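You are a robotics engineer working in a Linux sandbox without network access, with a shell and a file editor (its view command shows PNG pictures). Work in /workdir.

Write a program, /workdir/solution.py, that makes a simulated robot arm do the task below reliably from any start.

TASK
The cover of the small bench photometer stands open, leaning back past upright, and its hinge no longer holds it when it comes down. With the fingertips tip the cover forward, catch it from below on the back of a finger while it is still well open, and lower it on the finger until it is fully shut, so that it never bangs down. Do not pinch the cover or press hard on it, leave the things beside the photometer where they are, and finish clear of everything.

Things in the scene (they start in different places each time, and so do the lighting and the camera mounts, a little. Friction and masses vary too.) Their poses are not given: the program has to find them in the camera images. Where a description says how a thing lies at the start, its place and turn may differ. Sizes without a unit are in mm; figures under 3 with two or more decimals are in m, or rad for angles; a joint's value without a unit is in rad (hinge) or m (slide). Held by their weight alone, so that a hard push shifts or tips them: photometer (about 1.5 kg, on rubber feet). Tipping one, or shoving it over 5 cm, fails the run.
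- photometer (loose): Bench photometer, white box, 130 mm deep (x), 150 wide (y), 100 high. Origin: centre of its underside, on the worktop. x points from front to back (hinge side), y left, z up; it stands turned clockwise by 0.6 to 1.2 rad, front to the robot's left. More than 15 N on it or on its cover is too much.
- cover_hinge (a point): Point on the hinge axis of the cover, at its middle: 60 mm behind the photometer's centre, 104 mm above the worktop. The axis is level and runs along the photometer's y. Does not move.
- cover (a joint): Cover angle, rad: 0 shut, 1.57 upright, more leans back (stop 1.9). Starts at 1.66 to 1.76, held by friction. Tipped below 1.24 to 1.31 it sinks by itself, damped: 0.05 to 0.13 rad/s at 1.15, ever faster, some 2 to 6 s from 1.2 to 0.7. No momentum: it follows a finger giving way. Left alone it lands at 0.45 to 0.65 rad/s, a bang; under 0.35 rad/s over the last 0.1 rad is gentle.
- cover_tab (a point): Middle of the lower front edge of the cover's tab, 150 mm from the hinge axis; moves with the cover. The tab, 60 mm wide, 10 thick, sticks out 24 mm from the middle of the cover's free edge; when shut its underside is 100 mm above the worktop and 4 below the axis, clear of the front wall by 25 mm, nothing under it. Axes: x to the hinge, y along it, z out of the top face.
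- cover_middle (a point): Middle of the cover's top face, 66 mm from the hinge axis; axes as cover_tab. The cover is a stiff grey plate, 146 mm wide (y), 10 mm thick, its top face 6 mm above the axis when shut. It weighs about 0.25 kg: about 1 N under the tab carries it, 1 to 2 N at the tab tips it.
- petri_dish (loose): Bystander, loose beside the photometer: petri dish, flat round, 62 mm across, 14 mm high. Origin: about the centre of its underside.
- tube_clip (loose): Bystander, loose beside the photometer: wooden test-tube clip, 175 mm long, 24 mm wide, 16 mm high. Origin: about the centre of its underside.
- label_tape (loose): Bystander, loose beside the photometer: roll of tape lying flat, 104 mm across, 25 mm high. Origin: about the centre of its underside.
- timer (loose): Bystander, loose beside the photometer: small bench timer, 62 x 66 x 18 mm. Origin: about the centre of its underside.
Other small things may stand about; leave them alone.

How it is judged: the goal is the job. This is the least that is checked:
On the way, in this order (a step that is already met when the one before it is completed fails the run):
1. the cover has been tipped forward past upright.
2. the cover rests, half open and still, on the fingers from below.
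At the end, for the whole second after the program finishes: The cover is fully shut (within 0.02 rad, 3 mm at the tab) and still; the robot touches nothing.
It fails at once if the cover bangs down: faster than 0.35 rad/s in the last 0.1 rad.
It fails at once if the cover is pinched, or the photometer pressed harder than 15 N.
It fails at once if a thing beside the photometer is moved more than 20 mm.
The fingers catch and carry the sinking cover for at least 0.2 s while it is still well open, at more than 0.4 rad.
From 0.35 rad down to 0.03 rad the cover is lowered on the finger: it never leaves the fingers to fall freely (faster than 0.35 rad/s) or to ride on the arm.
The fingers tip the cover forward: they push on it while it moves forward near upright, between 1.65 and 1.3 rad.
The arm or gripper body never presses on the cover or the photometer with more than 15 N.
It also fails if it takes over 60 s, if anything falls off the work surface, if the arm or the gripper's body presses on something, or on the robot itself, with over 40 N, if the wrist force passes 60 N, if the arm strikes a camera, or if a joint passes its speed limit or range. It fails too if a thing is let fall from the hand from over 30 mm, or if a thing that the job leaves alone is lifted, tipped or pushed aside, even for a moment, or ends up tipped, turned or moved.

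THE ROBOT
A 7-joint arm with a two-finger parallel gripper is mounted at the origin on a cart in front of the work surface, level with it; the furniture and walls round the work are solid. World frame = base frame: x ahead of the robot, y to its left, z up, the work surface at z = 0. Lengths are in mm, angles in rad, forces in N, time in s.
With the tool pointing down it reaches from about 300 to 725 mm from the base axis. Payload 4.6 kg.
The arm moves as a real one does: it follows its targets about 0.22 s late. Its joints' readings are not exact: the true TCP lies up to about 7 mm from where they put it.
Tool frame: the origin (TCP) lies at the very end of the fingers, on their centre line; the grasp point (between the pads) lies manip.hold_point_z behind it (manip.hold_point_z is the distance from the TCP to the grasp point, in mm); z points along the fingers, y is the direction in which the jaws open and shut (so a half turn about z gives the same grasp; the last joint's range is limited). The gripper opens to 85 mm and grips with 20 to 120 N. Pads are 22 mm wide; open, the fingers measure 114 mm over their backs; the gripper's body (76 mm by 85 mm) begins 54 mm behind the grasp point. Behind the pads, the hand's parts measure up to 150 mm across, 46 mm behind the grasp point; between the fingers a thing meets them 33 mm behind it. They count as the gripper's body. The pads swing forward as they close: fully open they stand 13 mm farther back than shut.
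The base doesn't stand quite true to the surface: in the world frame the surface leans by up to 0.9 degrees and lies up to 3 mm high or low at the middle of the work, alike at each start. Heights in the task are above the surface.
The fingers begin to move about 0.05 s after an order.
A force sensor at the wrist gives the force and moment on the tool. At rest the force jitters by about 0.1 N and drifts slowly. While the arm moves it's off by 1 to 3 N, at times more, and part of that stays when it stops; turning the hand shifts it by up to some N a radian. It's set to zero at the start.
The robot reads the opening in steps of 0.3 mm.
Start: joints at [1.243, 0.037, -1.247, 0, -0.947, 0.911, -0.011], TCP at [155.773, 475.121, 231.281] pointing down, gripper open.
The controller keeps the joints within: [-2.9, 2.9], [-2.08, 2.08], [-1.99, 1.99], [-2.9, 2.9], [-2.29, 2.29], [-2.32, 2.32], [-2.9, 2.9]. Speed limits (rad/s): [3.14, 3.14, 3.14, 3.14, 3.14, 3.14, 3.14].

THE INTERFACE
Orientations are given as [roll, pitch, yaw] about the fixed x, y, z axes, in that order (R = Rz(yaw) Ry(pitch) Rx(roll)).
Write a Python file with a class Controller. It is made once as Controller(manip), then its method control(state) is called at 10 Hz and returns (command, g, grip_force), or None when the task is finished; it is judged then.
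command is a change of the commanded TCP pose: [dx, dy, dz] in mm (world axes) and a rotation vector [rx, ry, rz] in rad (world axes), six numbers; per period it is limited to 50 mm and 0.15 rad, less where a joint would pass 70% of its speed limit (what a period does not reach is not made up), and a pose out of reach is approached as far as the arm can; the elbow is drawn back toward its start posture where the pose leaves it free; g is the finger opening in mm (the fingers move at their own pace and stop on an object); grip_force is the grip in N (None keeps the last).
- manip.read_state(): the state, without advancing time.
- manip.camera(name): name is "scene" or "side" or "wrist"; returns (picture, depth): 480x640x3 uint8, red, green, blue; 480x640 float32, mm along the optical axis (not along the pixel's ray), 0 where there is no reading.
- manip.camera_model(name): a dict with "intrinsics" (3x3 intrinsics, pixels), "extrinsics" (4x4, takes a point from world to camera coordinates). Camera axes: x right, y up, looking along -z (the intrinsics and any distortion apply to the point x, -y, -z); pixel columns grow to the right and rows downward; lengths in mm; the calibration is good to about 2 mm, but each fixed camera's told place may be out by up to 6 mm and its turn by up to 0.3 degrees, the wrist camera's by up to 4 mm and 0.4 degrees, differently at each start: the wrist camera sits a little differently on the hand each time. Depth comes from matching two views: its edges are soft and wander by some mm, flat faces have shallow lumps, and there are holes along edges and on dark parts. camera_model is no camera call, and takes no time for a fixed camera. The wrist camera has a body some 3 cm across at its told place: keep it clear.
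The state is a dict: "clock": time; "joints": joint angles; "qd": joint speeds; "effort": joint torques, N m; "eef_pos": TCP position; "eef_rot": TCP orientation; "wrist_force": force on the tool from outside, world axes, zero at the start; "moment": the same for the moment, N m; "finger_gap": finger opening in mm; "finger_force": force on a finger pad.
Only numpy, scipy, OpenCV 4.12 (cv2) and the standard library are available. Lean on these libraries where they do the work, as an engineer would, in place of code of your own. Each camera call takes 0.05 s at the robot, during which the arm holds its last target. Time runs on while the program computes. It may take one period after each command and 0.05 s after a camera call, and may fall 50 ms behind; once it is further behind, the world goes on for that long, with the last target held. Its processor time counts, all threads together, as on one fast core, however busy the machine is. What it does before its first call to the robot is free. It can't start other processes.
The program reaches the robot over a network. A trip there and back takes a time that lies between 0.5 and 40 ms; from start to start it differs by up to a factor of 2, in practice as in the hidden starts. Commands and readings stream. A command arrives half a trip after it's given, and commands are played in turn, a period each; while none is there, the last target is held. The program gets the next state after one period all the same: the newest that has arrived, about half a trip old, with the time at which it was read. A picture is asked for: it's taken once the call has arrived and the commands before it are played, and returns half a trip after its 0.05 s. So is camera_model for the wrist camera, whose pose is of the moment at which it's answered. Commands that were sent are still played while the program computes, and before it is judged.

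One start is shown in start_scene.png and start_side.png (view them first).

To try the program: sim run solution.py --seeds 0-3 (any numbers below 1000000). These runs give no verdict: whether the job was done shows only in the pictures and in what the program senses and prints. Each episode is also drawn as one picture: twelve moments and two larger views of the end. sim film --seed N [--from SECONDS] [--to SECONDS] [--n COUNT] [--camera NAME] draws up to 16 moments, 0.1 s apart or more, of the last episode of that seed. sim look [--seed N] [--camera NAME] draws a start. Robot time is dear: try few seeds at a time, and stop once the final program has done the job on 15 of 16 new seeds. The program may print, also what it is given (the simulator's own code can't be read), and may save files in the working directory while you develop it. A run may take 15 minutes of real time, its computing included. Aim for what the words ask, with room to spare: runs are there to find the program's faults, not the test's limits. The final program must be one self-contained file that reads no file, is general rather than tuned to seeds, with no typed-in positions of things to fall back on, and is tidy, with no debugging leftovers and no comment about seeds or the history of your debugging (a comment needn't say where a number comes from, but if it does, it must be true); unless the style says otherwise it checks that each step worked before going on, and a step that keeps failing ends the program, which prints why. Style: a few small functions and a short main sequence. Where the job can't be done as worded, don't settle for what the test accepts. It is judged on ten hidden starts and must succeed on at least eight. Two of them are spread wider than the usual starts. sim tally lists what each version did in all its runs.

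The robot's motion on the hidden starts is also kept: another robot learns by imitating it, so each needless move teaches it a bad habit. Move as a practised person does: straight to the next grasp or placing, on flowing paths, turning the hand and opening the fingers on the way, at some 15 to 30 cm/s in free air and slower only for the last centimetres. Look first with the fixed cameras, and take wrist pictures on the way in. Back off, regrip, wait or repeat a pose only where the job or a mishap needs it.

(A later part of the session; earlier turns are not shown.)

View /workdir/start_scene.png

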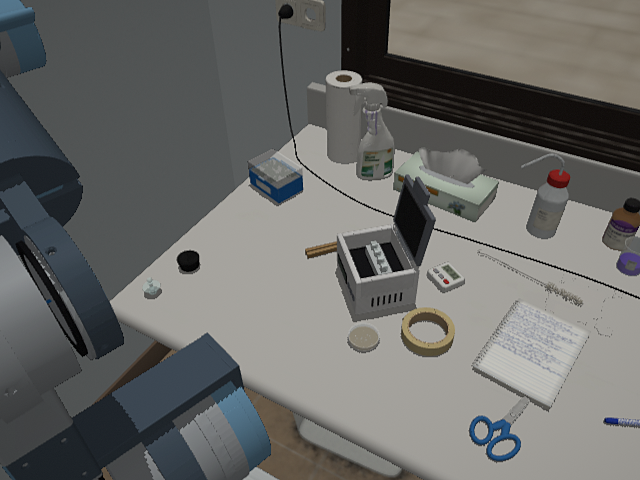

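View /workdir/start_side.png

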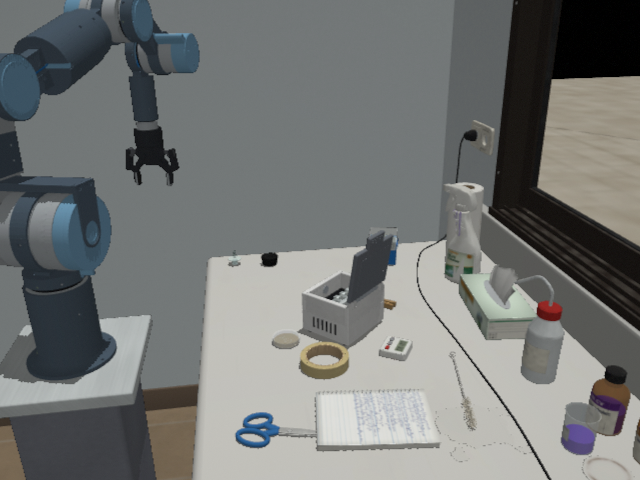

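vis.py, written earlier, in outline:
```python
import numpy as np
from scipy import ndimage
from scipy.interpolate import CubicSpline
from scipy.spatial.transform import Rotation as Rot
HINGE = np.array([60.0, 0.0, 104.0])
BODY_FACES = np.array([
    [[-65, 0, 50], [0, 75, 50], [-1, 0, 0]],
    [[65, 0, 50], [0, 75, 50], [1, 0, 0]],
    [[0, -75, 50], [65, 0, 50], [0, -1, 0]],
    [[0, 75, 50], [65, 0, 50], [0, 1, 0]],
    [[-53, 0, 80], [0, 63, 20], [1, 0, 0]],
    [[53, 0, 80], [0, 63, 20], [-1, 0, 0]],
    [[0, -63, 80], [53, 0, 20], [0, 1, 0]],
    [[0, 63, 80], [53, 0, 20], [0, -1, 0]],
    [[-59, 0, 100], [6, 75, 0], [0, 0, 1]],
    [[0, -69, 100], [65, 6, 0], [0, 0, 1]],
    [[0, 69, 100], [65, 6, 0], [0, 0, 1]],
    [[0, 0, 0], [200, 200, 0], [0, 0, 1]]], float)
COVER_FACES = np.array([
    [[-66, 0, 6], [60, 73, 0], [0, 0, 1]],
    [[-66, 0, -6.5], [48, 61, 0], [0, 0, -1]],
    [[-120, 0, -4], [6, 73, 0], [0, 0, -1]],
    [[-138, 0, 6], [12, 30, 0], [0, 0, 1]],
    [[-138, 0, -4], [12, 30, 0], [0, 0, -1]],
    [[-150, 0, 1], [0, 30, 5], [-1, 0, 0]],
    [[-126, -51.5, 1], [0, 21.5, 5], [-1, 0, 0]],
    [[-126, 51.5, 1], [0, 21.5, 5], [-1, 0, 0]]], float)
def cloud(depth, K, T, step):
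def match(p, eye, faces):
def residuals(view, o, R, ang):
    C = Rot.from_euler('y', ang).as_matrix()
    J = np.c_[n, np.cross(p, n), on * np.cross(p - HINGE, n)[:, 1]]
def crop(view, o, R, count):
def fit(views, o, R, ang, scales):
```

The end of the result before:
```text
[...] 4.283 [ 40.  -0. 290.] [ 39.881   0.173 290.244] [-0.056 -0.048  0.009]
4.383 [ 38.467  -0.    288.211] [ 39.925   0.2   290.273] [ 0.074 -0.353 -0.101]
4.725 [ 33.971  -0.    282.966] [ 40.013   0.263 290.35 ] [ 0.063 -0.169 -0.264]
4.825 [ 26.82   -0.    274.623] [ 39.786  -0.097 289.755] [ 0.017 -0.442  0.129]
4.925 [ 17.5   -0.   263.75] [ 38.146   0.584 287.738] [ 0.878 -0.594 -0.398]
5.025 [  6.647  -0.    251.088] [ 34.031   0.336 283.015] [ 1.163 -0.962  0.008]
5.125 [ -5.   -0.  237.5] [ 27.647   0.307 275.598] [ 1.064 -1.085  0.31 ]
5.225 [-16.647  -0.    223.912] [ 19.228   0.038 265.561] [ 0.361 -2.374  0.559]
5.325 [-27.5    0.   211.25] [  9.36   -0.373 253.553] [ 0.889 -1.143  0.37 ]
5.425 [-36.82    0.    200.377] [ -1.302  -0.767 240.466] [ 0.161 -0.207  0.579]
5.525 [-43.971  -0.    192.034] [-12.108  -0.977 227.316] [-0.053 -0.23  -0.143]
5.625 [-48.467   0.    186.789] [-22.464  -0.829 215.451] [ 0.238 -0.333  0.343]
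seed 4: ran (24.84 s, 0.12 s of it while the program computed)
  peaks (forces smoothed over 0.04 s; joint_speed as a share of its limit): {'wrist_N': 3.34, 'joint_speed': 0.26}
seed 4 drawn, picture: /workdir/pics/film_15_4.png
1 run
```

```bash
cd /workdir; cat > t4.py <<'E'
from vis import *
import pickle,cv2,sys
np.set_printoptions(precision=2,suppress=True,linewidth=200)
def Tof(s):
    T=np.eye(4);T[:3,:3]=Rot.from_euler('xyz',s['eef_rot']).as_matrix();T[:3,3]=s['eef_pos'];return T
log,pics,(o,R,a)=pickle.load(open(f'data/ex{sys.argv[1]}.pkl','rb'))
a=.7;ims=[]
for tag,n,s0,(im,d),s1,m in pics[4:]:
    if n!='wrist':continue
    v=cloud(d,m['intrinsics'],np.linalg.inv(m['extrinsics']),2)
    T=Tof(s1); pt=(v[0]-T[:3,3])@T[:3,:3]; v=(v[0][pt[:,2]>-32],v[1])
    o2,R2,a,q=fit([v],o,R,a,[20,20,12,12,8,8,5,5,3,3,3])
    e=o2+R2@(HINGE+Rot.from_euler('y',a).apply([-150,0,-4]))
    fs=[l[0] for l in log if s0['clock']-.25<l[0]['clock']<s0['clock']+.2]
    print(tag,(o2-o)@R,round(a,3),'edge in tool',(e-T[:3,3])@T[:3,:3],q[1:],'ff',s1['finger_force'],np.mean([f['wrist_force'] for f in fs],0)@T[:3,:3]);ims.append(im[120:400,240:520])
ims+=[ims[0]*0]*(20-len(ims))
cv2.imwrite('a.png',(np.vstack([np.hstack(ims[i:i+5]) for i in range(0,20,5)])[...,::-1]/255.)**.6*255)
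for st,p,Q in log[50:110]: print(round(st['clock'],2),(st['eef_pos']-o)@R,st['wrist_force']@R,st['finger_force'])
E
python3 t4.py 2
```

View /workdir/a.png

```text
catch [-2.33 -0.27  0.27] 0.679 edge in tool [  0.67  16.03 -28.42] (467, 123) ff 0.3235759015660733 [ 0.66 -3.54  0.07]
s26 [-2.34 -0.29  0.24] 0.677 edge in tool [  0.45  16.   -26.29] (468, 122) ff 0.5751820409204811 [ 0.98 -3.43  0.6 ]
s24 [-2.29 -0.14  0.27] 0.676 edge in tool [  0.71  15.7  -24.3 ] (453, 122) ff 0.4576253949198872 [ 0.44 -3.21  0.57]
s22 [-2.32 -0.2   0.23] 0.678 edge in tool [  0.59  15.81 -22.34] (461, 124) ff 0.2971295337192714 [ 0.53 -2.89  0.14]
s20 [-2.25 -0.17  0.34] 0.715 edge in tool [  0.87  15.7  -21.62] (458, 126) ff 0.5830384965520352 [ 0.18 -3.56  0.62]
s18 [-2.35 -0.28  0.22] 0.716 edge in tool [  0.43  15.44 -19.47] (462, 119) ff 0.26845290209166706 [ 0.32 -2.84  0.24]
s16 [-2.25 -0.24  0.18] 0.718 edge in tool [  0.35  15.76 -17.58] (483, 131) ff 0.2789012552239001 [ 0.41 -2.89  0.16]
s14 [-2.27 -0.14  0.13] 0.716 edge in tool [  0.46  15.51 -15.44] (478, 129) ff 0.28469780925661325 [ 0.42 -2.98  0.17]
s12 [-2.27 -0.2   0.25] 0.719 edge in tool [  0.7   15.89 -13.71] (476, 118) ff 0.2881054178578779 [ 0.47 -2.9   0.19]
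s10 [-2.21 -0.43  0.26] 0.717 edge in tool [  0.4   15.7  -11.62] (452, 120) ff 0.2876181324245408 [ 0.38 -2.95  0.29]
s8 [-2.4  -0.32  0.01] 0.716 edge in tool [ 0.47 15.55 -9.37] (473, 114) ff 0.28672037820797414 [ 0.41 -2.81  0.16]
s6 [-2.22 -0.37  0.11] 0.715 edge in tool [ 0.31 15.47 -7.42] (488, 109) ff 0.23706683423370123 [ 0.5  -2.95 -0.12]
s4 [-2.3  -0.3   0.12] 0.708 edge in tool [ 0.33 14.49 -5.24] (482, 107) ff 0.24125661933794618 [ 0.45 -3.07 -0.07]
s2 [-2.38 -0.26  0.12] 0.681 edge in tool [ 0.53 10.34 -2.37] (460, 70) ff 0.38427866937126964 [ 0.43 -3.15  0.32]
s0 [-2.19 -0.42  0.17] 0.687 edge in tool [ 0.16 11.17 -0.57] (451, 61) ff 0.5547801358625293 [ 0.48 -3.56  0.78]
s-2 [-2.36 -0.22  0.1 ] 0.657 edge in tool [0.51 6.86 2.57] (481, 70) ff 0.5225087469443679 [ 0.4  -3.26  0.65]
5.43 [110.5   -0.06 270.75] [-2.29  0.18  0.1 ] 0.0
5.53 [111.21   0.31 265.14] [-1.62  0.59 -0.5 ] 0.0
5.63 [111.06   0.49 257.39] [-1.94  0.94  0.23] 0.0
5.73 [110.98   0.49 249.42] [-1.14  0.9   0.26] 0.0
5.83 [110.5    0.16 242.8 ] [-1.33  0.26 -0.11] 0.0
5.93 [109.18   0.24 238.96] [-1.46  0.28 -0.39] 0.0
6.03 [105.94   0.46 237.6 ] [-0.92  0.67 -0.34] 0.0
6.13 [100.62   0.46 238.04] [0.28 0.82 1.76] 1.0166995832696557
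6.23 [ 92.28   0.51 239.45] [0.42 1.15 2.12] 1.0823189816437662
6.33 [ 82.04   0.54 240.95] [-0.79  0.73 -1.13] 0.6781524571124464
6.43 [ 72.21   0.26 242.39] [-0.81  0.15 -1.89] 0.5469223050749861
6.53 [ 64.74   0.17 243.7 ] [-0.93  0.91 -1.03] 0.39073007967090234
6.63 [ 59.59   0.27 244.25] [-0.91  0.37 -0.62] 0.295269973826144
6.73 [ 55.29   0.33 244.  ] [-1.82  0.89  0.35] 0.34737962298095226
6.83 [ 50.25   0.22 243.26] [-0.93  1.14  0.41] 0.4157373122870922
6.93 [ 43.6    0.01 242.02] [-1.57  2.25  1.23] 0.4682753048837185
7.03 [ 36.12  -0.17 240.64] [-1.17  1.36  0.12] 0.4286887217313051
7.13 [ 29.01  -0.32 239.45] [-1.06  0.88 -1.18] 0.3094108309596777
7.23 [ 23.48  -0.3  238.77] [-1.65  0.24 -0.95] 0.16310563310980797
7.33 [ 19.24   0.35 239.85] [-1.97  1.57 -0.33] 0.03997118855295412
7.43 [ 14.73  -0.12 244.81] [-2.33  0.4  -1.43] 0.0
7.53 [ 10.37   0.17 253.65] [-2.06  0.63 -0.3 ] 0.0
7.63 [  5.47   0.46 259.38] [-1.84  0.46  0.1 ] 0.0
7.73 [ -3.71   0.8  258.27] [-0.69  0.4   0.59] 0.0
7.83 [-19.07   0.84 250.1 ] [-1.2   0.93 -0.91] 0.0
7.93 [-38.23   0.84 238.34] [-3.35  1.08 -1.22] 0.0
8.03 [-55.59   0.34 227.68] [-3.31  0.95 -0.63] 0.0
8.13 [-66.66   0.34 220.19] [-2.73  0.22 -1.46] 0.0
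8.23 [-70.29  -0.14 212.69] [-2.44  0.72 -0.31] 0.0
8.33 [-69.     0.18 201.45] [-3.42  0.8  -1.02] 0.0
8.43 [-64.79   0.3  188.19] [-2.47 -0.18 -1.25] 0.0
8.53 [-60.1    0.26 176.6 ] [-2.14 -0.62 -1.7 ] 0.0
8.63 [-57.41   0.06 169.23] [-1.84  0.   -1.81] 0.0
8.73 [-56.3    0.09 165.91] [-2.12  0.54 -1.31] 0.0
8.83 [-55.88   0.19 164.59] [-2.4   0.41 -1.05] 0.0
8.93 [-55.78   0.28 163.99] [-2.19  0.53 -0.97] 0.0
9.03 [-55.79   0.38 163.69] [-2.02  0.6  -0.93] 0.0
9.13 [-55.82   0.49 163.53] [-2.08  0.58 -0.85] 0.0
9.23 [-55.88   0.57 163.41] [-2.41  0.52 -1.41] 0.3774041449651122
9.33 [-55.84   0.45 163.31] [-3.    1.4  -1.05] 0.4394452983979136
9.43 [-55.76   0.31 163.25] [-3.7   1.43 -1.31] 0.5406922800466418
9.53 [-55.69   0.17 163.19] [-3.61  1.58 -0.85] 0.6261076836381108
9.63 [-55.63   0.06 163.14] [-3.95  1.8  -1.06] 0.6834241468459368
9.73 [-55.57  -0.05 163.08] [-3.83  1.65 -0.87] 0.7252335897646844
9.83 [-55.53  -0.1  163.06] [-3.93  1.75 -1.26] 0.7979444903321564
9.93 [-55.53  -0.08 163.14] [-3.64  1.64 -1.48] 0.7889077439904213
10.03 [-55.53  -0.06 163.2 ] [-3.33  1.41 -1.99] 0.7331268349662423
10.13 [-55.53  -0.05 163.25] [-3.01  1.15 -1.99] 0.6961230584420264
10.23 [-55.52  -0.03 163.28] [-3.05  1.15 -2.24] 0.6720152241177857
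10.33 [-55.52  -0.01 163.31] [-2.8   0.52 -2.14] 0.6565637444145977
10.43 [-55.52   0.01 163.32] [-2.88  0.62 -2.29] 0.647391015663743
10.53 [-55.52   0.01 163.33] [-2.72  0.59 -2.14] 0.6423695432022214
10.63 [-55.51   0.03 163.34] [-2.77  0.56 -2.4 ] 0.6402454013004899
10.73 [-55.51   0.03 163.34] [-2.57  0.78 -2.13] 0.6404776393901557
10.83 [-55.51   0.04 163.35] [-2.62  0.69 -2.18] 0.6419190228916705
10.93 [-55.51   0.05 163.36] [-2.73  0.66 -2.25] 0.5990459653548896
11.32 [-55.65   0.07 163.37] [-2.18  0.39 -1.94] 0.27862985094543546
11.42 [-55.81   0.17 163.5 ] [-2.46 -0.06 -1.89] 0.28482757683377713
11.52 [-56.29   0.51 163.9 ] [-2.42  0.44 -2.11] 0.2851780503988266
11.62 [-56.69   0.48 164.43] [-2.39  0.45 -2.29] 0.3862082655541599
[ WARN:0@1.093] global loadsave.cpp:1063 imwrite_ Unsupported depth image for selected encoder is fallbacked to CV_8U.
```

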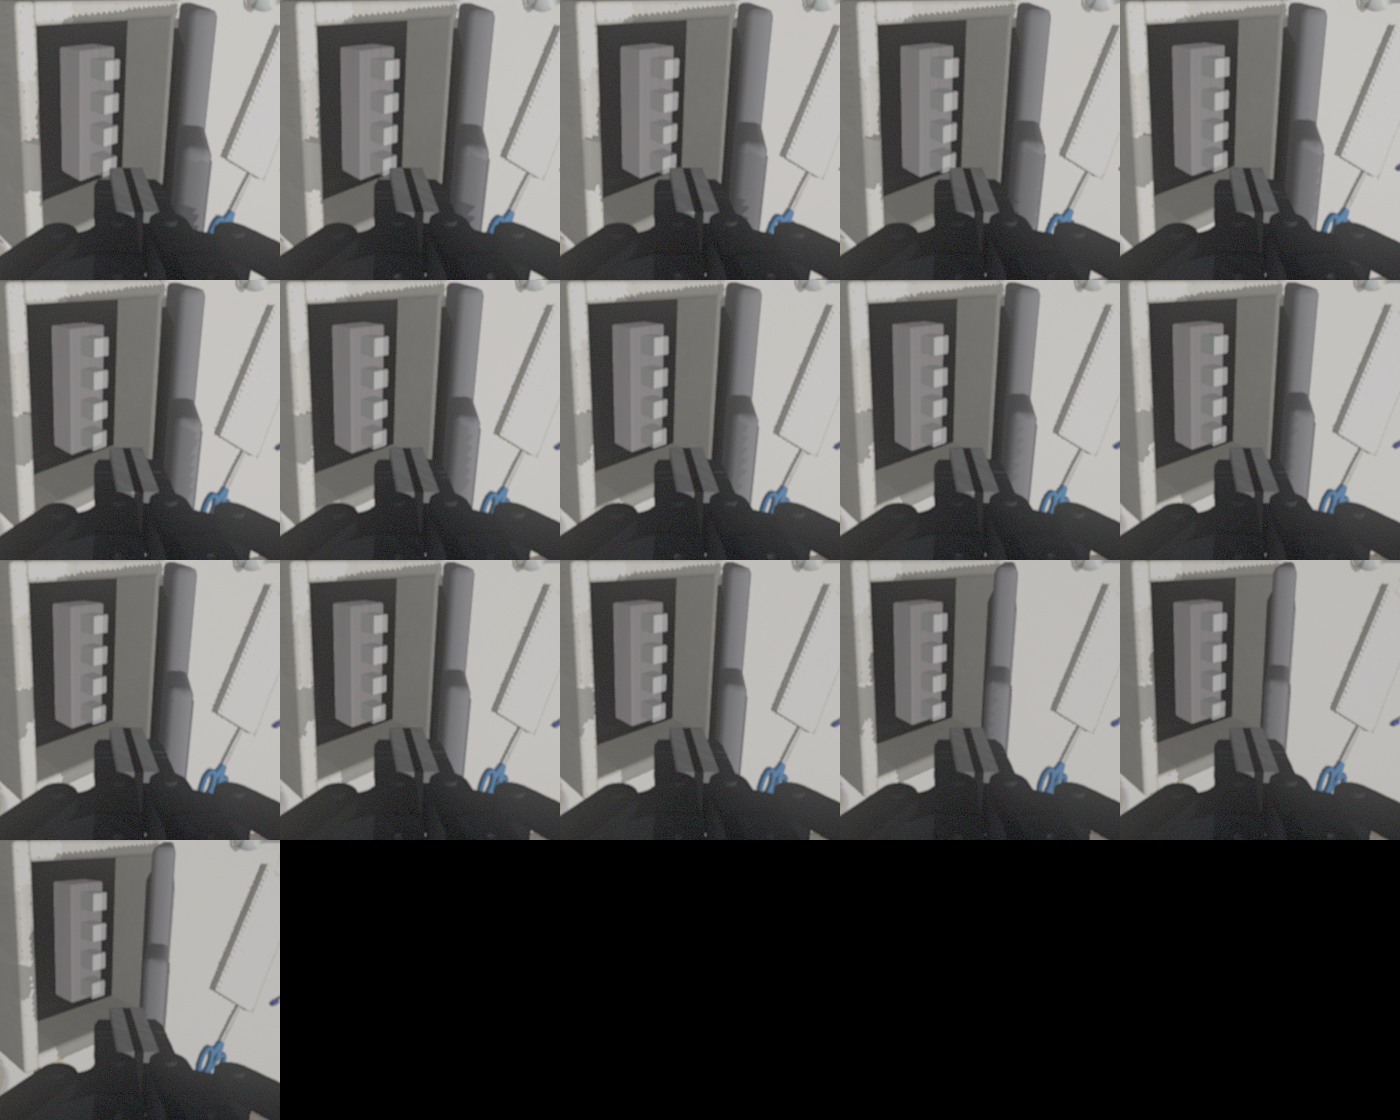

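```bash
cd /workdir; cat > solution.py <<'E'
"""Shut the photometer's cover gently.

The shut fingers hook behind the tab and tip the cover until it sinks by itself, swing round
the tab, catch it on the back of the upper finger and lower it along its arc.
Lengths are in mm, angles in rad, times in s.
"""
from collections import namedtuple

import numpy as np
from scipy import ndimage
from scipy.interpolate import CubicSpline
from scipy.spatial.transform import Rotation as Rot

PERIOD = 0.1
CAMERA_TIME = 0.05
TRAVEL_SPEED = 240.0     # mean over the way in
GRIP_FORCE = 20.0
TOUCH_FORCE = 0.05       # N on a finger

HINGE = np.array([60.0, 0.0, 104.0])
TAB_RADIUS, COVER_TOP, COVER_UNDERSIDE = 150.0, 6.0, -4.0
FINGER_BACK = 14.5       # from the centre line of the shut fingers to their flat backs
PUSH_OVERLAP = 17.0      # how far behind the fingertip the tab's edge lies when tipping
CARRY_OVERLAP = 20.0     # the same when carrying

START_ANGLE = 1.71
TIP_ANGLES = (1.15, 1.10)    # first try, second try
CATCH_ANGLE = 0.75
LOWER_RATE, LANDING_RATE = 0.21, 0.15

# Faces as (centre, half sizes, outward normal). The body's are in the photometer's frame: outer
# walls, inner walls, rim, worktop. The cover's are about the hinge, as they lie when it is shut.
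BODY_FACES = np.array([
    [[-65, 0, 50], [0, 75, 50], [-1, 0, 0]], [[65, 0, 50], [0, 75, 50], [1, 0, 0]],
    [[0, -75, 50], [65, 0, 50], [0, -1, 0]], [[0, 75, 50], [65, 0, 50], [0, 1, 0]],
    [[-53, 0, 80], [0, 63, 20], [1, 0, 0]], [[53, 0, 80], [0, 63, 20], [-1, 0, 0]],
    [[0, -63, 80], [53, 0, 20], [0, 1, 0]], [[0, 63, 80], [53, 0, 20], [0, -1, 0]],
    [[-59, 0, 100], [6, 75, 0], [0, 0, 1]], [[0, -69, 100], [65, 6, 0], [0, 0, 1]],
    [[0, 69, 100], [65, 6, 0], [0, 0, 1]], [[0, 0, 0], [200, 200, 0], [0, 0, 1]]], float)
COVER_FACES = np.array([
    [[-66, 0, 6], [60, 73, 0], [0, 0, 1]], [[-66, 0, -6.5], [48, 61, 0], [0, 0, -1]],
    [[-120, 0, -4], [6, 73, 0], [0, 0, -1]], [[-150, 0, 1], [0, 30, 5], [-1, 0, 0]],
    [[-138, 0, 6], [12, 30, 0], [0, 0, 1]], [[-138, 0, -4], [12, 30, 0], [0, 0, -1]],
    [[-126, -51.5, 1], [0, 21.5, 5], [-1, 0, 0]], [[-126, 51.5, 1], [0, 21.5, 5], [-1, 0, 0]]], float)

Box = namedtuple("Box", "origin rot angle")    # the photometer's pose and its cover's angle
View = namedtuple("View", "points eye")        # a point cloud and the camera's place


class StepFailed(Exception):
    pass


# ---------------------------------------------------------------- seeing

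def depth_view(depth, intrinsics, camera_to_world, step):
    v, u = np.mgrid[0:depth.shape[0]:step, 0:depth.shape[1]:step]
    d = depth[::step, ::step]
    (fx, _, cx), (_, fy, cy) = intrinsics[:2]
    points = np.dstack([(u - cx) / fx * d, (cy - v) / fy * d, -d])[d > 0]
    eye = camera_to_world[:3, 3]
    return View(points @ camera_to_world[:3, :3].T + eye, eye)


def crop(view, box, count=2000):
    """At most `count` points from the space round the photometer."""
    local = box.rot.inv().apply(view.points - box.origin)
    points = view.points[np.all(np.abs(local - [0, 0, 125]) < [140, 130, 145], axis=1)]
    return View(points[::len(points) // count + 1], view.eye)


def nearest_face(points, eye, faces):
    """Distance to, height over and normal of the nearest face that looks toward the camera."""
    centre, half, normal = faces[np.sum((eye - faces[:, 0]) * faces[:, 2], axis=1) > 0].transpose(1, 0, 2)
    squared = sum(np.maximum(np.abs(points[:, k, None] - centre[:, k]) - half[:, k], 0) ** 2 for k in range(3))
    i = squared.argmin(axis=1)
    return np.sqrt(squared.min(axis=1)), np.sum((points - centre[i]) * normal[i], axis=1), normal[i]


def match(view, box):
    """Per point: distance to the model, residual, its Jacobian, whether on the cover, height."""
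    rot, swing = box.rot.as_matrix(), Rot.from_euler("y", box.angle).as_matrix()
    points, eye = (view.points - box.origin) @ rot, (view.eye - box.origin) @ rot
    body = nearest_face(points, eye, BODY_FACES)
    cover = nearest_face((points - HINGE) @ swing, (eye - HINGE) @ swing, COVER_FACES)
    on_cover = cover[0] < body[0]
    normal = np.where(on_cover[:, None], cover[2] @ swing.T, body[2])
    jacobian = np.c_[normal, np.cross(points, normal), on_cover * np.cross(points - HINGE, normal)[:, 1]]
    return np.minimum(body[0], cover[0]), np.where(on_cover, cover[1], body[1]), jacobian, on_cover, points[:, 2]


def fit(views, box, gates):
    """Point-to-plane ICP of the pose and the cover's angle, one round per outlier gate.

    Returns the fitted box and the share of the points above the worktop that it explains."""
    views = [crop(view, box) for view in views]
    damping = np.diag([1.0] * 3 + [1e4] * 4)
    for gate in gates:
        distance, residual, jacobian, on_cover, height = map(np.concatenate, zip(*(match(v, box) for v in views)))
        weighted = jacobian.T * np.clip(1 - (distance / gate) ** 2, 0, 1) ** 2
        step = np.linalg.solve(weighted @ jacobian + damping, weighted @ residual)
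        box = Box(box.origin + box.rot.apply(step[:3]), box.rot * Rot.from_rotvec(step[3:6]), box.angle + step[6])
    raised = height > 30
    explained = raised & (distance < 6)
    enough = explained.sum() > 150 and (explained & on_cover).sum() > 25
    return box, explained.sum() / raised.sum() if enough else 0.0


def upright_plates(views):
    """A guess of the photometer for each thing within reach that is shaped like its open cover."""
    points = np.vstack([view.points for view in views])
    reach = np.hypot(points[:, 0], points[:, 1])
    xy = points[(points[:, 2] > 130) & (points[:, 2] < 215) & (points[:, 0] > 250) & (reach < 880), :2]
    cells = tuple(((xy + 900) // 10).astype(int).T)
    counts = np.zeros((180, 180))
    np.add.at(counts, cells, 1)
    labels, count = ndimage.label(counts >= 3, np.ones((3, 3)))
    for label in range(1, count + 1):
        plate = xy[labels[cells] == label]
        if len(plate) < 100:
            continue
        variance, axes = np.linalg.eigh(np.cov(plate.T))
        if variance[0] < 18 ** 2 and 22 ** 2 < variance[1] < 65 ** 2:
            back = axes[:, 0] * np.sign(axes[0, 0] - axes[1, 0])
            yaw = np.arctan2(back[1], back[0])
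            yield Box(np.r_[plate.mean(axis=0) - 70 * back, 0], Rot.from_euler("z", yaw), START_ANGLE)


def cover_angle(view, box):
    """The angle at which the cover explains most points, for a photometer of known pose."""
    view = crop(view, box, 1000)

    def support(angle):
        distance, _, _, on_cover, _ = match(view, box._replace(angle=angle))
        return np.sum(on_cover & (distance < 6))
    return max(np.arange(0, 1.9, 0.06), key=support)


# ---------------------------------------------------------------- paths
# A path is a list of (time from the pose before, TCP position, TCP rotation).

def cover_point(box, angle, radius, height):
    """World place of a point in the cover's mid-plane, with the cover at `angle`."""
    return box.origin + box.rot.apply(HINGE + Rot.from_euler("y", angle).apply([-radius, 0, height]))


def hand_pose(box, pitch, place, tool_point=(0, 0, 0)):
    """Fingers point to the photometer's back, `pitch` below level, one above the other, with
    `tool_point` at `place`. The wrist camera is on the side away from the robot."""
    rot = box.rot * Rot.from_euler("y", pitch) * Rot.from_matrix([[0, 0, 1], [1, 0, 0], [0, 1, 0]])
    return place - rot.apply(tool_point), rot


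def beside_tab(box, angle, radius, height, pitch):
    return hand_pose(box, pitch, cover_point(box, angle, radius, height))


def pushing(box, angle, pitch):
    edge = cover_point(box, angle, TAB_RADIUS, COVER_TOP)
    return hand_pose(box, pitch, edge, (0, -FINGER_BACK, -PUSH_OVERLAP))


def carrying(box, angle, finger_back=FINGER_BACK):
    edge = cover_point(box, angle, TAB_RADIUS, COVER_UNDERSIDE)
    return hand_pose(box, 0.65 + 0.25 * angle, edge, (0, finger_back, -CARRY_OVERLAP))


def hook_path(box, start):
    """Over the tab and down behind it."""
    pitch = min(1.4, box.angle - 0.1)
    above = beside_tab(box, box.angle, 176, 0, pitch)
    return [(0.2 + np.linalg.norm(above[0] - start) / TRAVEL_SPEED, *above),
            (0.35, *beside_tab(box, box.angle, 160, 36, pitch)),
            (0.35, *beside_tab(box, box.angle, 134, 35, pitch))]


def tip_and_catch_path(box, tip_angle):
    """Push the tab along its arc, slip off its end and swing round to wait below it."""
    sweep = box.angle - tip_angle
    pitch = min(1.4, box.angle - 0.1)
    push = [(max(0.2, 0.5 * sweep), *pushing(box, box.angle - share * sweep, pitch + share * (1.1 - pitch)))
            for share in (0.3, 0.7, 1.0)]
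    return push + [(0.3, *beside_tab(box, tip_angle, 167, 15, 1.02)),
                   (0.4, *beside_tab(box, CATCH_ANGLE + 0.08, 166, -12, 0.9)),
                   (0.45, *carrying(box, CATCH_ANGLE))]


def lowering_path(box, finger_back):
    """Along the tab's arc, slower for the landing, and on past the shut position."""
    angles = np.r_[np.linspace(box.angle, 0.12, 7), 0.04, -0.04, -0.12, -0.18]
    times = -np.diff(angles) / np.where(angles[1:] > 0.1, LOWER_RATE, LANDING_RATE)
    times[0] += 0.2
    return [(time, *carrying(box, angle, finger_back)) for time, angle in zip(times, angles[1:])]


def leaving_path(box, position, rot):
    return [(0.35, position + box.rot.apply([-25, 0, -1]), rot), (0.5, position + box.rot.apply([-70, 0, 25]), rot)]


# ---------------------------------------------------------------- the robot

def tcp_matrix(position, rot):
    matrix = np.eye(4)
    matrix[:3, :3], matrix[:3, 3] = rot.as_matrix(), position
    return matrix


def tcp_pose(state):
    return np.array(state["eef_pos"], float), Rot.from_euler("xyz", state["eef_rot"])


class Controller:
    """The steps are generators that yield one command a period."""

    def __init__(self, manip):
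        self.manip = manip
        self.state = manip.read_state()
        self.position, self.rot = tcp_pose(self.state)    # as commanded
        self.velocity = np.zeros(6)
        model = manip.camera_model("wrist")
        self.wrist_intrinsics = model["intrinsics"]
        self.wrist_mount = np.linalg.inv(model["extrinsics"] @ tcp_matrix(self.position, self.rot))
        self.steps = self.shut_cover()

    def control(self, state):
        self.state = state
        try:
            command = next(self.steps, None)
        except StepFailed as reason:
            print("Stopped:", reason)
            return None
        return None if command is None else (command, 0.0, GRIP_FORCE)

    def touching(self):
        return self.state["finger_force"] > TOUCH_FORCE

    def follow(self, path, until=lambda: False):
        """Glide through the poses, from the present motion to rest, or until the condition holds."""
        base = self.rot
        times = np.cumsum([0] + [time for time, _, _ in path])
        poses = [np.r_[self.position, 0, 0, 0]] + [np.r_[p, (r * base.inv()).as_rotvec()] for _, p, r in path]
        spline = CubicSpline(times, poses, bc_type=((1, self.velocity), (1, np.zeros(6))))
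        for time in np.arange(PERIOD, times[-1] + PERIOD - 1e-6, PERIOD):
            time = min(time, times[-1])
            pose = spline(time)
            rot = Rot.from_rotvec(pose[3:]) * base
            command = np.r_[pose[:3] - self.position, (rot * self.rot.inv()).as_rotvec()]
            self.position, self.rot, self.velocity = pose[:3], rot, spline(time, 1)
            yield command
            if until():
                return

    def hold(self, seconds, until=lambda: False):
        """Stand still; returns whether the condition came true in that time."""
        self.velocity = np.zeros(6)
        for _ in range(round(seconds / PERIOD)):
            if until():
                return True
            yield np.zeros(6)
        return until()

    def fixed_view(self, name):
        model = self.manip.camera_model(name)
        return depth_view(self.manip.camera(name)[1], model["intrinsics"], np.linalg.inv(model["extrinsics"]), 2)

    def wrist_view(self):
        """The wrist camera's view without the hand, placed where the hand was as it was taken."""
        before = self.manip.read_state()
        depth = self.manip.camera("wrist")[1]
        after = self.manip.read_state()
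        share = 1 - CAMERA_TIME / max(after["clock"] - before["clock"], CAMERA_TIME)
        (p0, r0), (p1, r1) = tcp_pose(before), tcp_pose(after)
        position, rot = p0 + share * (p1 - p0), Rot.from_rotvec(share * (r1 * r0.inv()).as_rotvec()) * r0
        view = depth_view(depth, self.wrist_intrinsics, tcp_matrix(position, rot) @ self.wrist_mount, 3)
        ahead = (view.points - position) @ rot.apply([0, 0, 1])
        return View(view.points[ahead > -32], view.eye)

    def locate(self):
        """Find the photometer with the fixed cameras."""
        for _ in range(3):
            views = [self.fixed_view("scene"), self.fixed_view("side")]
            fits = [fit(views, guess, (30, 30, 20, 20, 12, 12, 8, 8)) for guess in upright_plates(views)]
            box, score = max(fits, key=lambda result: result[1], default=(None, 0))
            if score > 0.5:
                return box
        raise StepFailed("the fixed cameras show no photometer with an open cover")

    def refine(self, box, search_angle=False):
        """Fit the photometer again in a wrist picture."""
        for _ in range(3):
            view = self.wrist_view()
            guess = box._replace(angle=cover_angle(view, box)) if search_angle else box
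            fitted, score = fit([view], guess, (20, 20, 12, 12, 8, 8, 5, 5))
            if score > 0.4 and np.linalg.norm(fitted.origin - box.origin) < 35:
                return fitted
        raise StepFailed("the wrist camera does not show the photometer where it should be")

    def approach(self, box):
        """Head for the tab and take a close look on the way."""
        tab = cover_point(box, box.angle, TAB_RADIUS, 0)
        yield from self.follow(hook_path(box, self.position), until=lambda: np.linalg.norm(self.position - tab) < 140)
        return self.refine(box)

    def tip_and_catch(self, box):
        """Returns once the cover has landed on the finger."""
        for tip_angle in TIP_ANGLES:
            yield from self.follow(hook_path(box, self.position) + tip_and_catch_path(box, tip_angle))
            for _ in range(3):
                if (yield from self.hold(4.0, until=self.touching)):
                    return
                box = self.refine(box, search_angle=True)
                if box.angle < CATCH_ANGLE - 0.15:
                    raise StepFailed("the cover went past the finger")
                if box.angle > 1.2:
                    break
            else:
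                raise StepFailed(f"the cover sticks at {box.angle:.2f} rad")
        raise StepFailed("the cover does not sink after being tipped")

    def let_rest(self, box):
        """Hold the cover still on the finger and measure how it lies."""
        yield from self.hold(0.7)
        box = self.refine(box._replace(angle=CATCH_ANGLE))
        if not self.touching() or abs(box.angle - CATCH_ANGLE) > 0.15:
            raise StepFailed("the cover does not rest on the finger")
        return box

    def lower(self, box):
        """Carry the cover down until the photometer takes it off the finger."""
        edge = cover_point(box, box.angle, TAB_RADIUS, COVER_UNDERSIDE)
        finger_back = self.rot.inv().apply(edge - self.position)[1]
        shut_height = carrying(box, 0, finger_back)[0][2]

        def landed():
            return self.state["eef_pos"][2] < shut_height and not self.touching()
        yield from self.follow(lowering_path(box, finger_back), until=landed)
        if not landed() and not (yield from self.hold(1.0, until=landed)):
            raise StepFailed("the cover does not come off the finger")

    def leave(self, box):
        """Draw the hand clear and check that the cover is shut."""
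        yield from self.follow(leaving_path(box, self.position, self.rot))
        yield from self.hold(0.2)
        box = self.refine(box._replace(angle=0.0))
        if abs(box.angle) > 0.03:
            raise StepFailed(f"the cover is still {box.angle:.2f} rad open")
        print("The cover is shut.")

    def shut_cover(self):
        box = self.locate()
        box = yield from self.approach(box)
        yield from self.tip_and_catch(box)
        box = yield from self.let_rest(box)
        yield from self.lower(box)
        yield from self.leave(box)
E
cat > off.py <<'E'
import numpy as np, cv2, itertools
from solution import *
np.set_printoptions(precision=2,suppress=True,linewidth=200)
half=[(0,7.5),(-5,8),(-6,14.5),(-38,14.5),(-43,30),(-75,48)]
FP=np.array(half+[(z,-y) for z,y in half[::-1]],float)
FP=np.vstack([np.linspace(a,b,12) for a,b in zip(FP,np.roll(FP,-1,0))])
def sd(pts,th):
    q=pts-[60,104]; r=-q[:,0]*np.cos(th)+q[:,1]*np.sin(th); n=q[:,0]*np.sin(th)+q[:,1]*np.cos(th)
    a=np.c_[abs(r-78)-72,abs(n-1)-5]; d=np.linalg.norm(np.maximum(a,0),axis=1)+np.minimum(a.max(1),0); i=d.argmin(); return d[i],n[i]
def traj(a0):
    c=Controller.__new__(Controller); box=Box(np.zeros(3),Rot.identity(),a0)
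    c.position=np.array([-480,-100,231.]); c.rot=Rot.from_euler('z',.5)*hand_pose(box,np.pi/2,np.zeros(3))[1]; c.velocity=np.zeros(6)
    P=[];rec=lambda:P.append(np.r_[c.position,np.arctan2(-c.rot.apply([0,0,1])[2],c.rot.apply([0,0,1])[0])])
    c.refine=lambda b:b
    rec()
    for _ in c.approach(box): rec()
    rec()
    for _ in c.follow(hook_path(box,c.position)+tip_and_catch_path(box,TIP_ANGLES[0])): rec()
    for _ in range(50): rec()
    P=np.array(P); t=np.arange(len(P))*.1; tt=np.arange(0,t[-1],.02)
    h=[0,0,.22,.33,.23,.14,.05,.03]
    A=sum(w*np.array([np.interp(tt-.1*k,t,P[:,j]) for j in range(4)]).T for k,w in enumerate(h))
    return tt,A,P
tt,A,P=traj(1.71)
print('cmd speed',np.linalg.norm(np.diff(P[:,:3],axis=0),axis=1)[:60].round(0)*10)
print('act speed',np.linalg.norm(np.diff(A[::5,:3],axis=0),axis=1)[:60].round(0)*10)
im=np.full((900,1200,3),255,'u1'); px=lambda p:np.round(np.c_[(p[:,0]+150)*4,(300-p[:,1])*4]).astype('i4')
cv2.polylines(im,[px(A[:,[0,2]])],False,(0,0,255)); cv2.polylines(im,[px(P[:,[0,2]])],False,(0,200,0))
for th in (1.71,1.15,.75): cv2.polylines(im,[px(np.array([cover_point(Box(np.zeros(3),Rot.identity(),0),th,r,n)[[0,2]] for r,n in [(6,6),(150,6),(150,-4),(6,-4)]]))],True,(0,0,0))
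cv2.imwrite('a.png',im)
for (t0,k),(ex,ez) in itertools.product([(1.31,.92),(1.24,.64)],[(0,0),(6,0),(-6,0),(0,6),(0,-6),(5,5),(-5,-5),(-5,5),(5,-5)]):
    th=1.71;phase=0;cl=[99,99];out={}
    for t,a in zip(tt,A):
        c,s=np.cos(a[3]),np.sin(a[3]); pts=a[[0,2]]+[ex,ez]+FP[:,:1]*[c,-s]+FP[:,1:]*[s,c]
        if th<t0: th-=.02*k*(np.cos(th)-np.cos(t0))
        d,n=sd(pts,th)
        if phase==0 and a[0]<75+ex+15 and a[2]>245: cl[0]=min(cl[0],d)
        if d<0 and n>1 and phase<2:
            phase=1
            while sd(pts,th)[0]<0: th-=.001
            out['rel']=(t,th)
        if phase==1 and a[0]<0: phase=2
        if phase==2:
            if np.linalg.norm(a[:3]-A[-1,:3])>8: cl[1]=min(cl[1],d)
            elif 'arr' not in out: out['arr']=(t,th)
            if d<0: out['catch']=(t,th);break
    print(t0,ex,ez,np.array(cl),{k:np.array(v) for k,v in out.items()})
E
python3 off.py
```

View /workdir/a.png

```text
cmd speed [ 20.  60.  90. 120. 150. 180. 200. 220. 240. 260. 270. 280. 290. 300. 300. 300. 300. 290. 290. 280.   0. 250. 220. 190. 170. 150. 140. 130. 130. 120. 110. 100. 100.  90.  70.  80. 120. 140. 130.
 120. 110. 110.  90.  70. 110. 130. 120. 170. 230. 240. 200. 140. 120. 100.  60.  10.   0.   0.   0.   0.]
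act speed [  0.   0.   0.  20.  40.  70. 100. 130. 160. 190. 210. 230. 250. 260. 280. 290. 290. 300. 300. 300. 290. 290. 220. 180. 190. 200. 200. 180. 170. 150. 140. 130. 120. 110. 100.  90.  80.  70.  70.
  90. 110. 120. 120. 110. 110.  90.  70.  80. 100. 110. 130. 170. 190. 180. 150. 120. 100.  70.  40.  20.]
1.31 0 0 [21.83 12.63] {'rel': array([4.82, 1.16]), 'arr': array([5.78, 0.97]), 'catch': array([6.42, 0.74])}
1.31 6 0 [21.35 10.24] {'rel': array([4.84, 1.19]), 'arr': array([5.78, 1.05]), 'catch': array([6.66, 0.77])}
1.31 -6 0 [24.11 15.19] {'rel': array([4.8 , 1.13]), 'arr': array([5.78, 0.9 ]), 'catch': array([6.24, 0.71])}
1.31 0 6 [27.77 18.12] {'rel': array([4.74, 1.19]), 'arr': array([5.78, 1.03]), 'catch': array([6.58, 0.77])}
1.31 0 -6 [15.89  7.17] {'rel': array([4.88, 1.13]), 'arr': array([5.78, 0.93]), 'catch': array([6.34, 0.71])}
1.31 5 5 [25.92 15.24] {'rel': array([4.78, 1.21]), 'arr': array([5.78, 1.08]), 'catch': array([6.78, 0.79])}
1.31 -5 -5 [19.02 10.26] {'rel': array([4.8 , 1.12]), 'arr': array([5.78, 0.88]), 'catch': array([6.22, 0.7 ])}
1.31 -5 5 [28.87 19.28] {'rel': array([4.74, 1.16]), 'arr': array([5.78, 0.95]), 'catch': array([6.36, 0.74])}
1.31 5 -5 [16.3   6.01] {'rel': array([4.9 , 1.16]), 'arr': array([5.78, 0.99]), 'catch': array([6.48, 0.75])}
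1.24 0 0 [21.83 12.65] {'rel': array([4.82, 1.16]), 'arr': array([5.78, 1.1 ]), 'catch': array([8.  , 0.75])}
1.24 6 0 [21.35 10.23] {'rel': array([4.84, 1.19]), 'arr': array([5.78, 1.16]), 'catch': array([8.78, 0.77])}
1.24 -6 0 [24.11 15.24] {'rel': array([4.8 , 1.13]), 'arr': array([5.78, 1.04]), 'catch': array([7.52, 0.72])}
1.24 0 6 [27.77 18.07] {'rel': array([4.74, 1.19]), 'arr': array([5.78, 1.16]), 'catch': array([8.76, 0.77])}
1.24 0 -6 [15.89  7.21] {'rel': array([4.88, 1.13]), 'arr': array([5.78, 1.05]), 'catch': array([7.64, 0.72])}
1.24 5 5 [25.92 15.19] {'rel': array([4.78, 1.21]), 'arr': array([5.78, 1.19]), 'catch': array([9.6, 0.8])}
1.24 -5 -5 [19.02 10.32] {'rel': array([4.84, 1.11]), 'arr': array([5.78, 1.02]), 'catch': array([7.4, 0.7])}
1.24 -5 5 [28.87 19.27] {'rel': array([4.74, 1.16]), 'arr': array([5.78, 1.09]), 'catch': array([7.96, 0.74])}
1.24 5 -5 [16.3   6.04] {'rel': array([4.9 , 1.16]), 'arr': array([5.78, 1.1 ]), 'catch': array([8.06, 0.75])}
```

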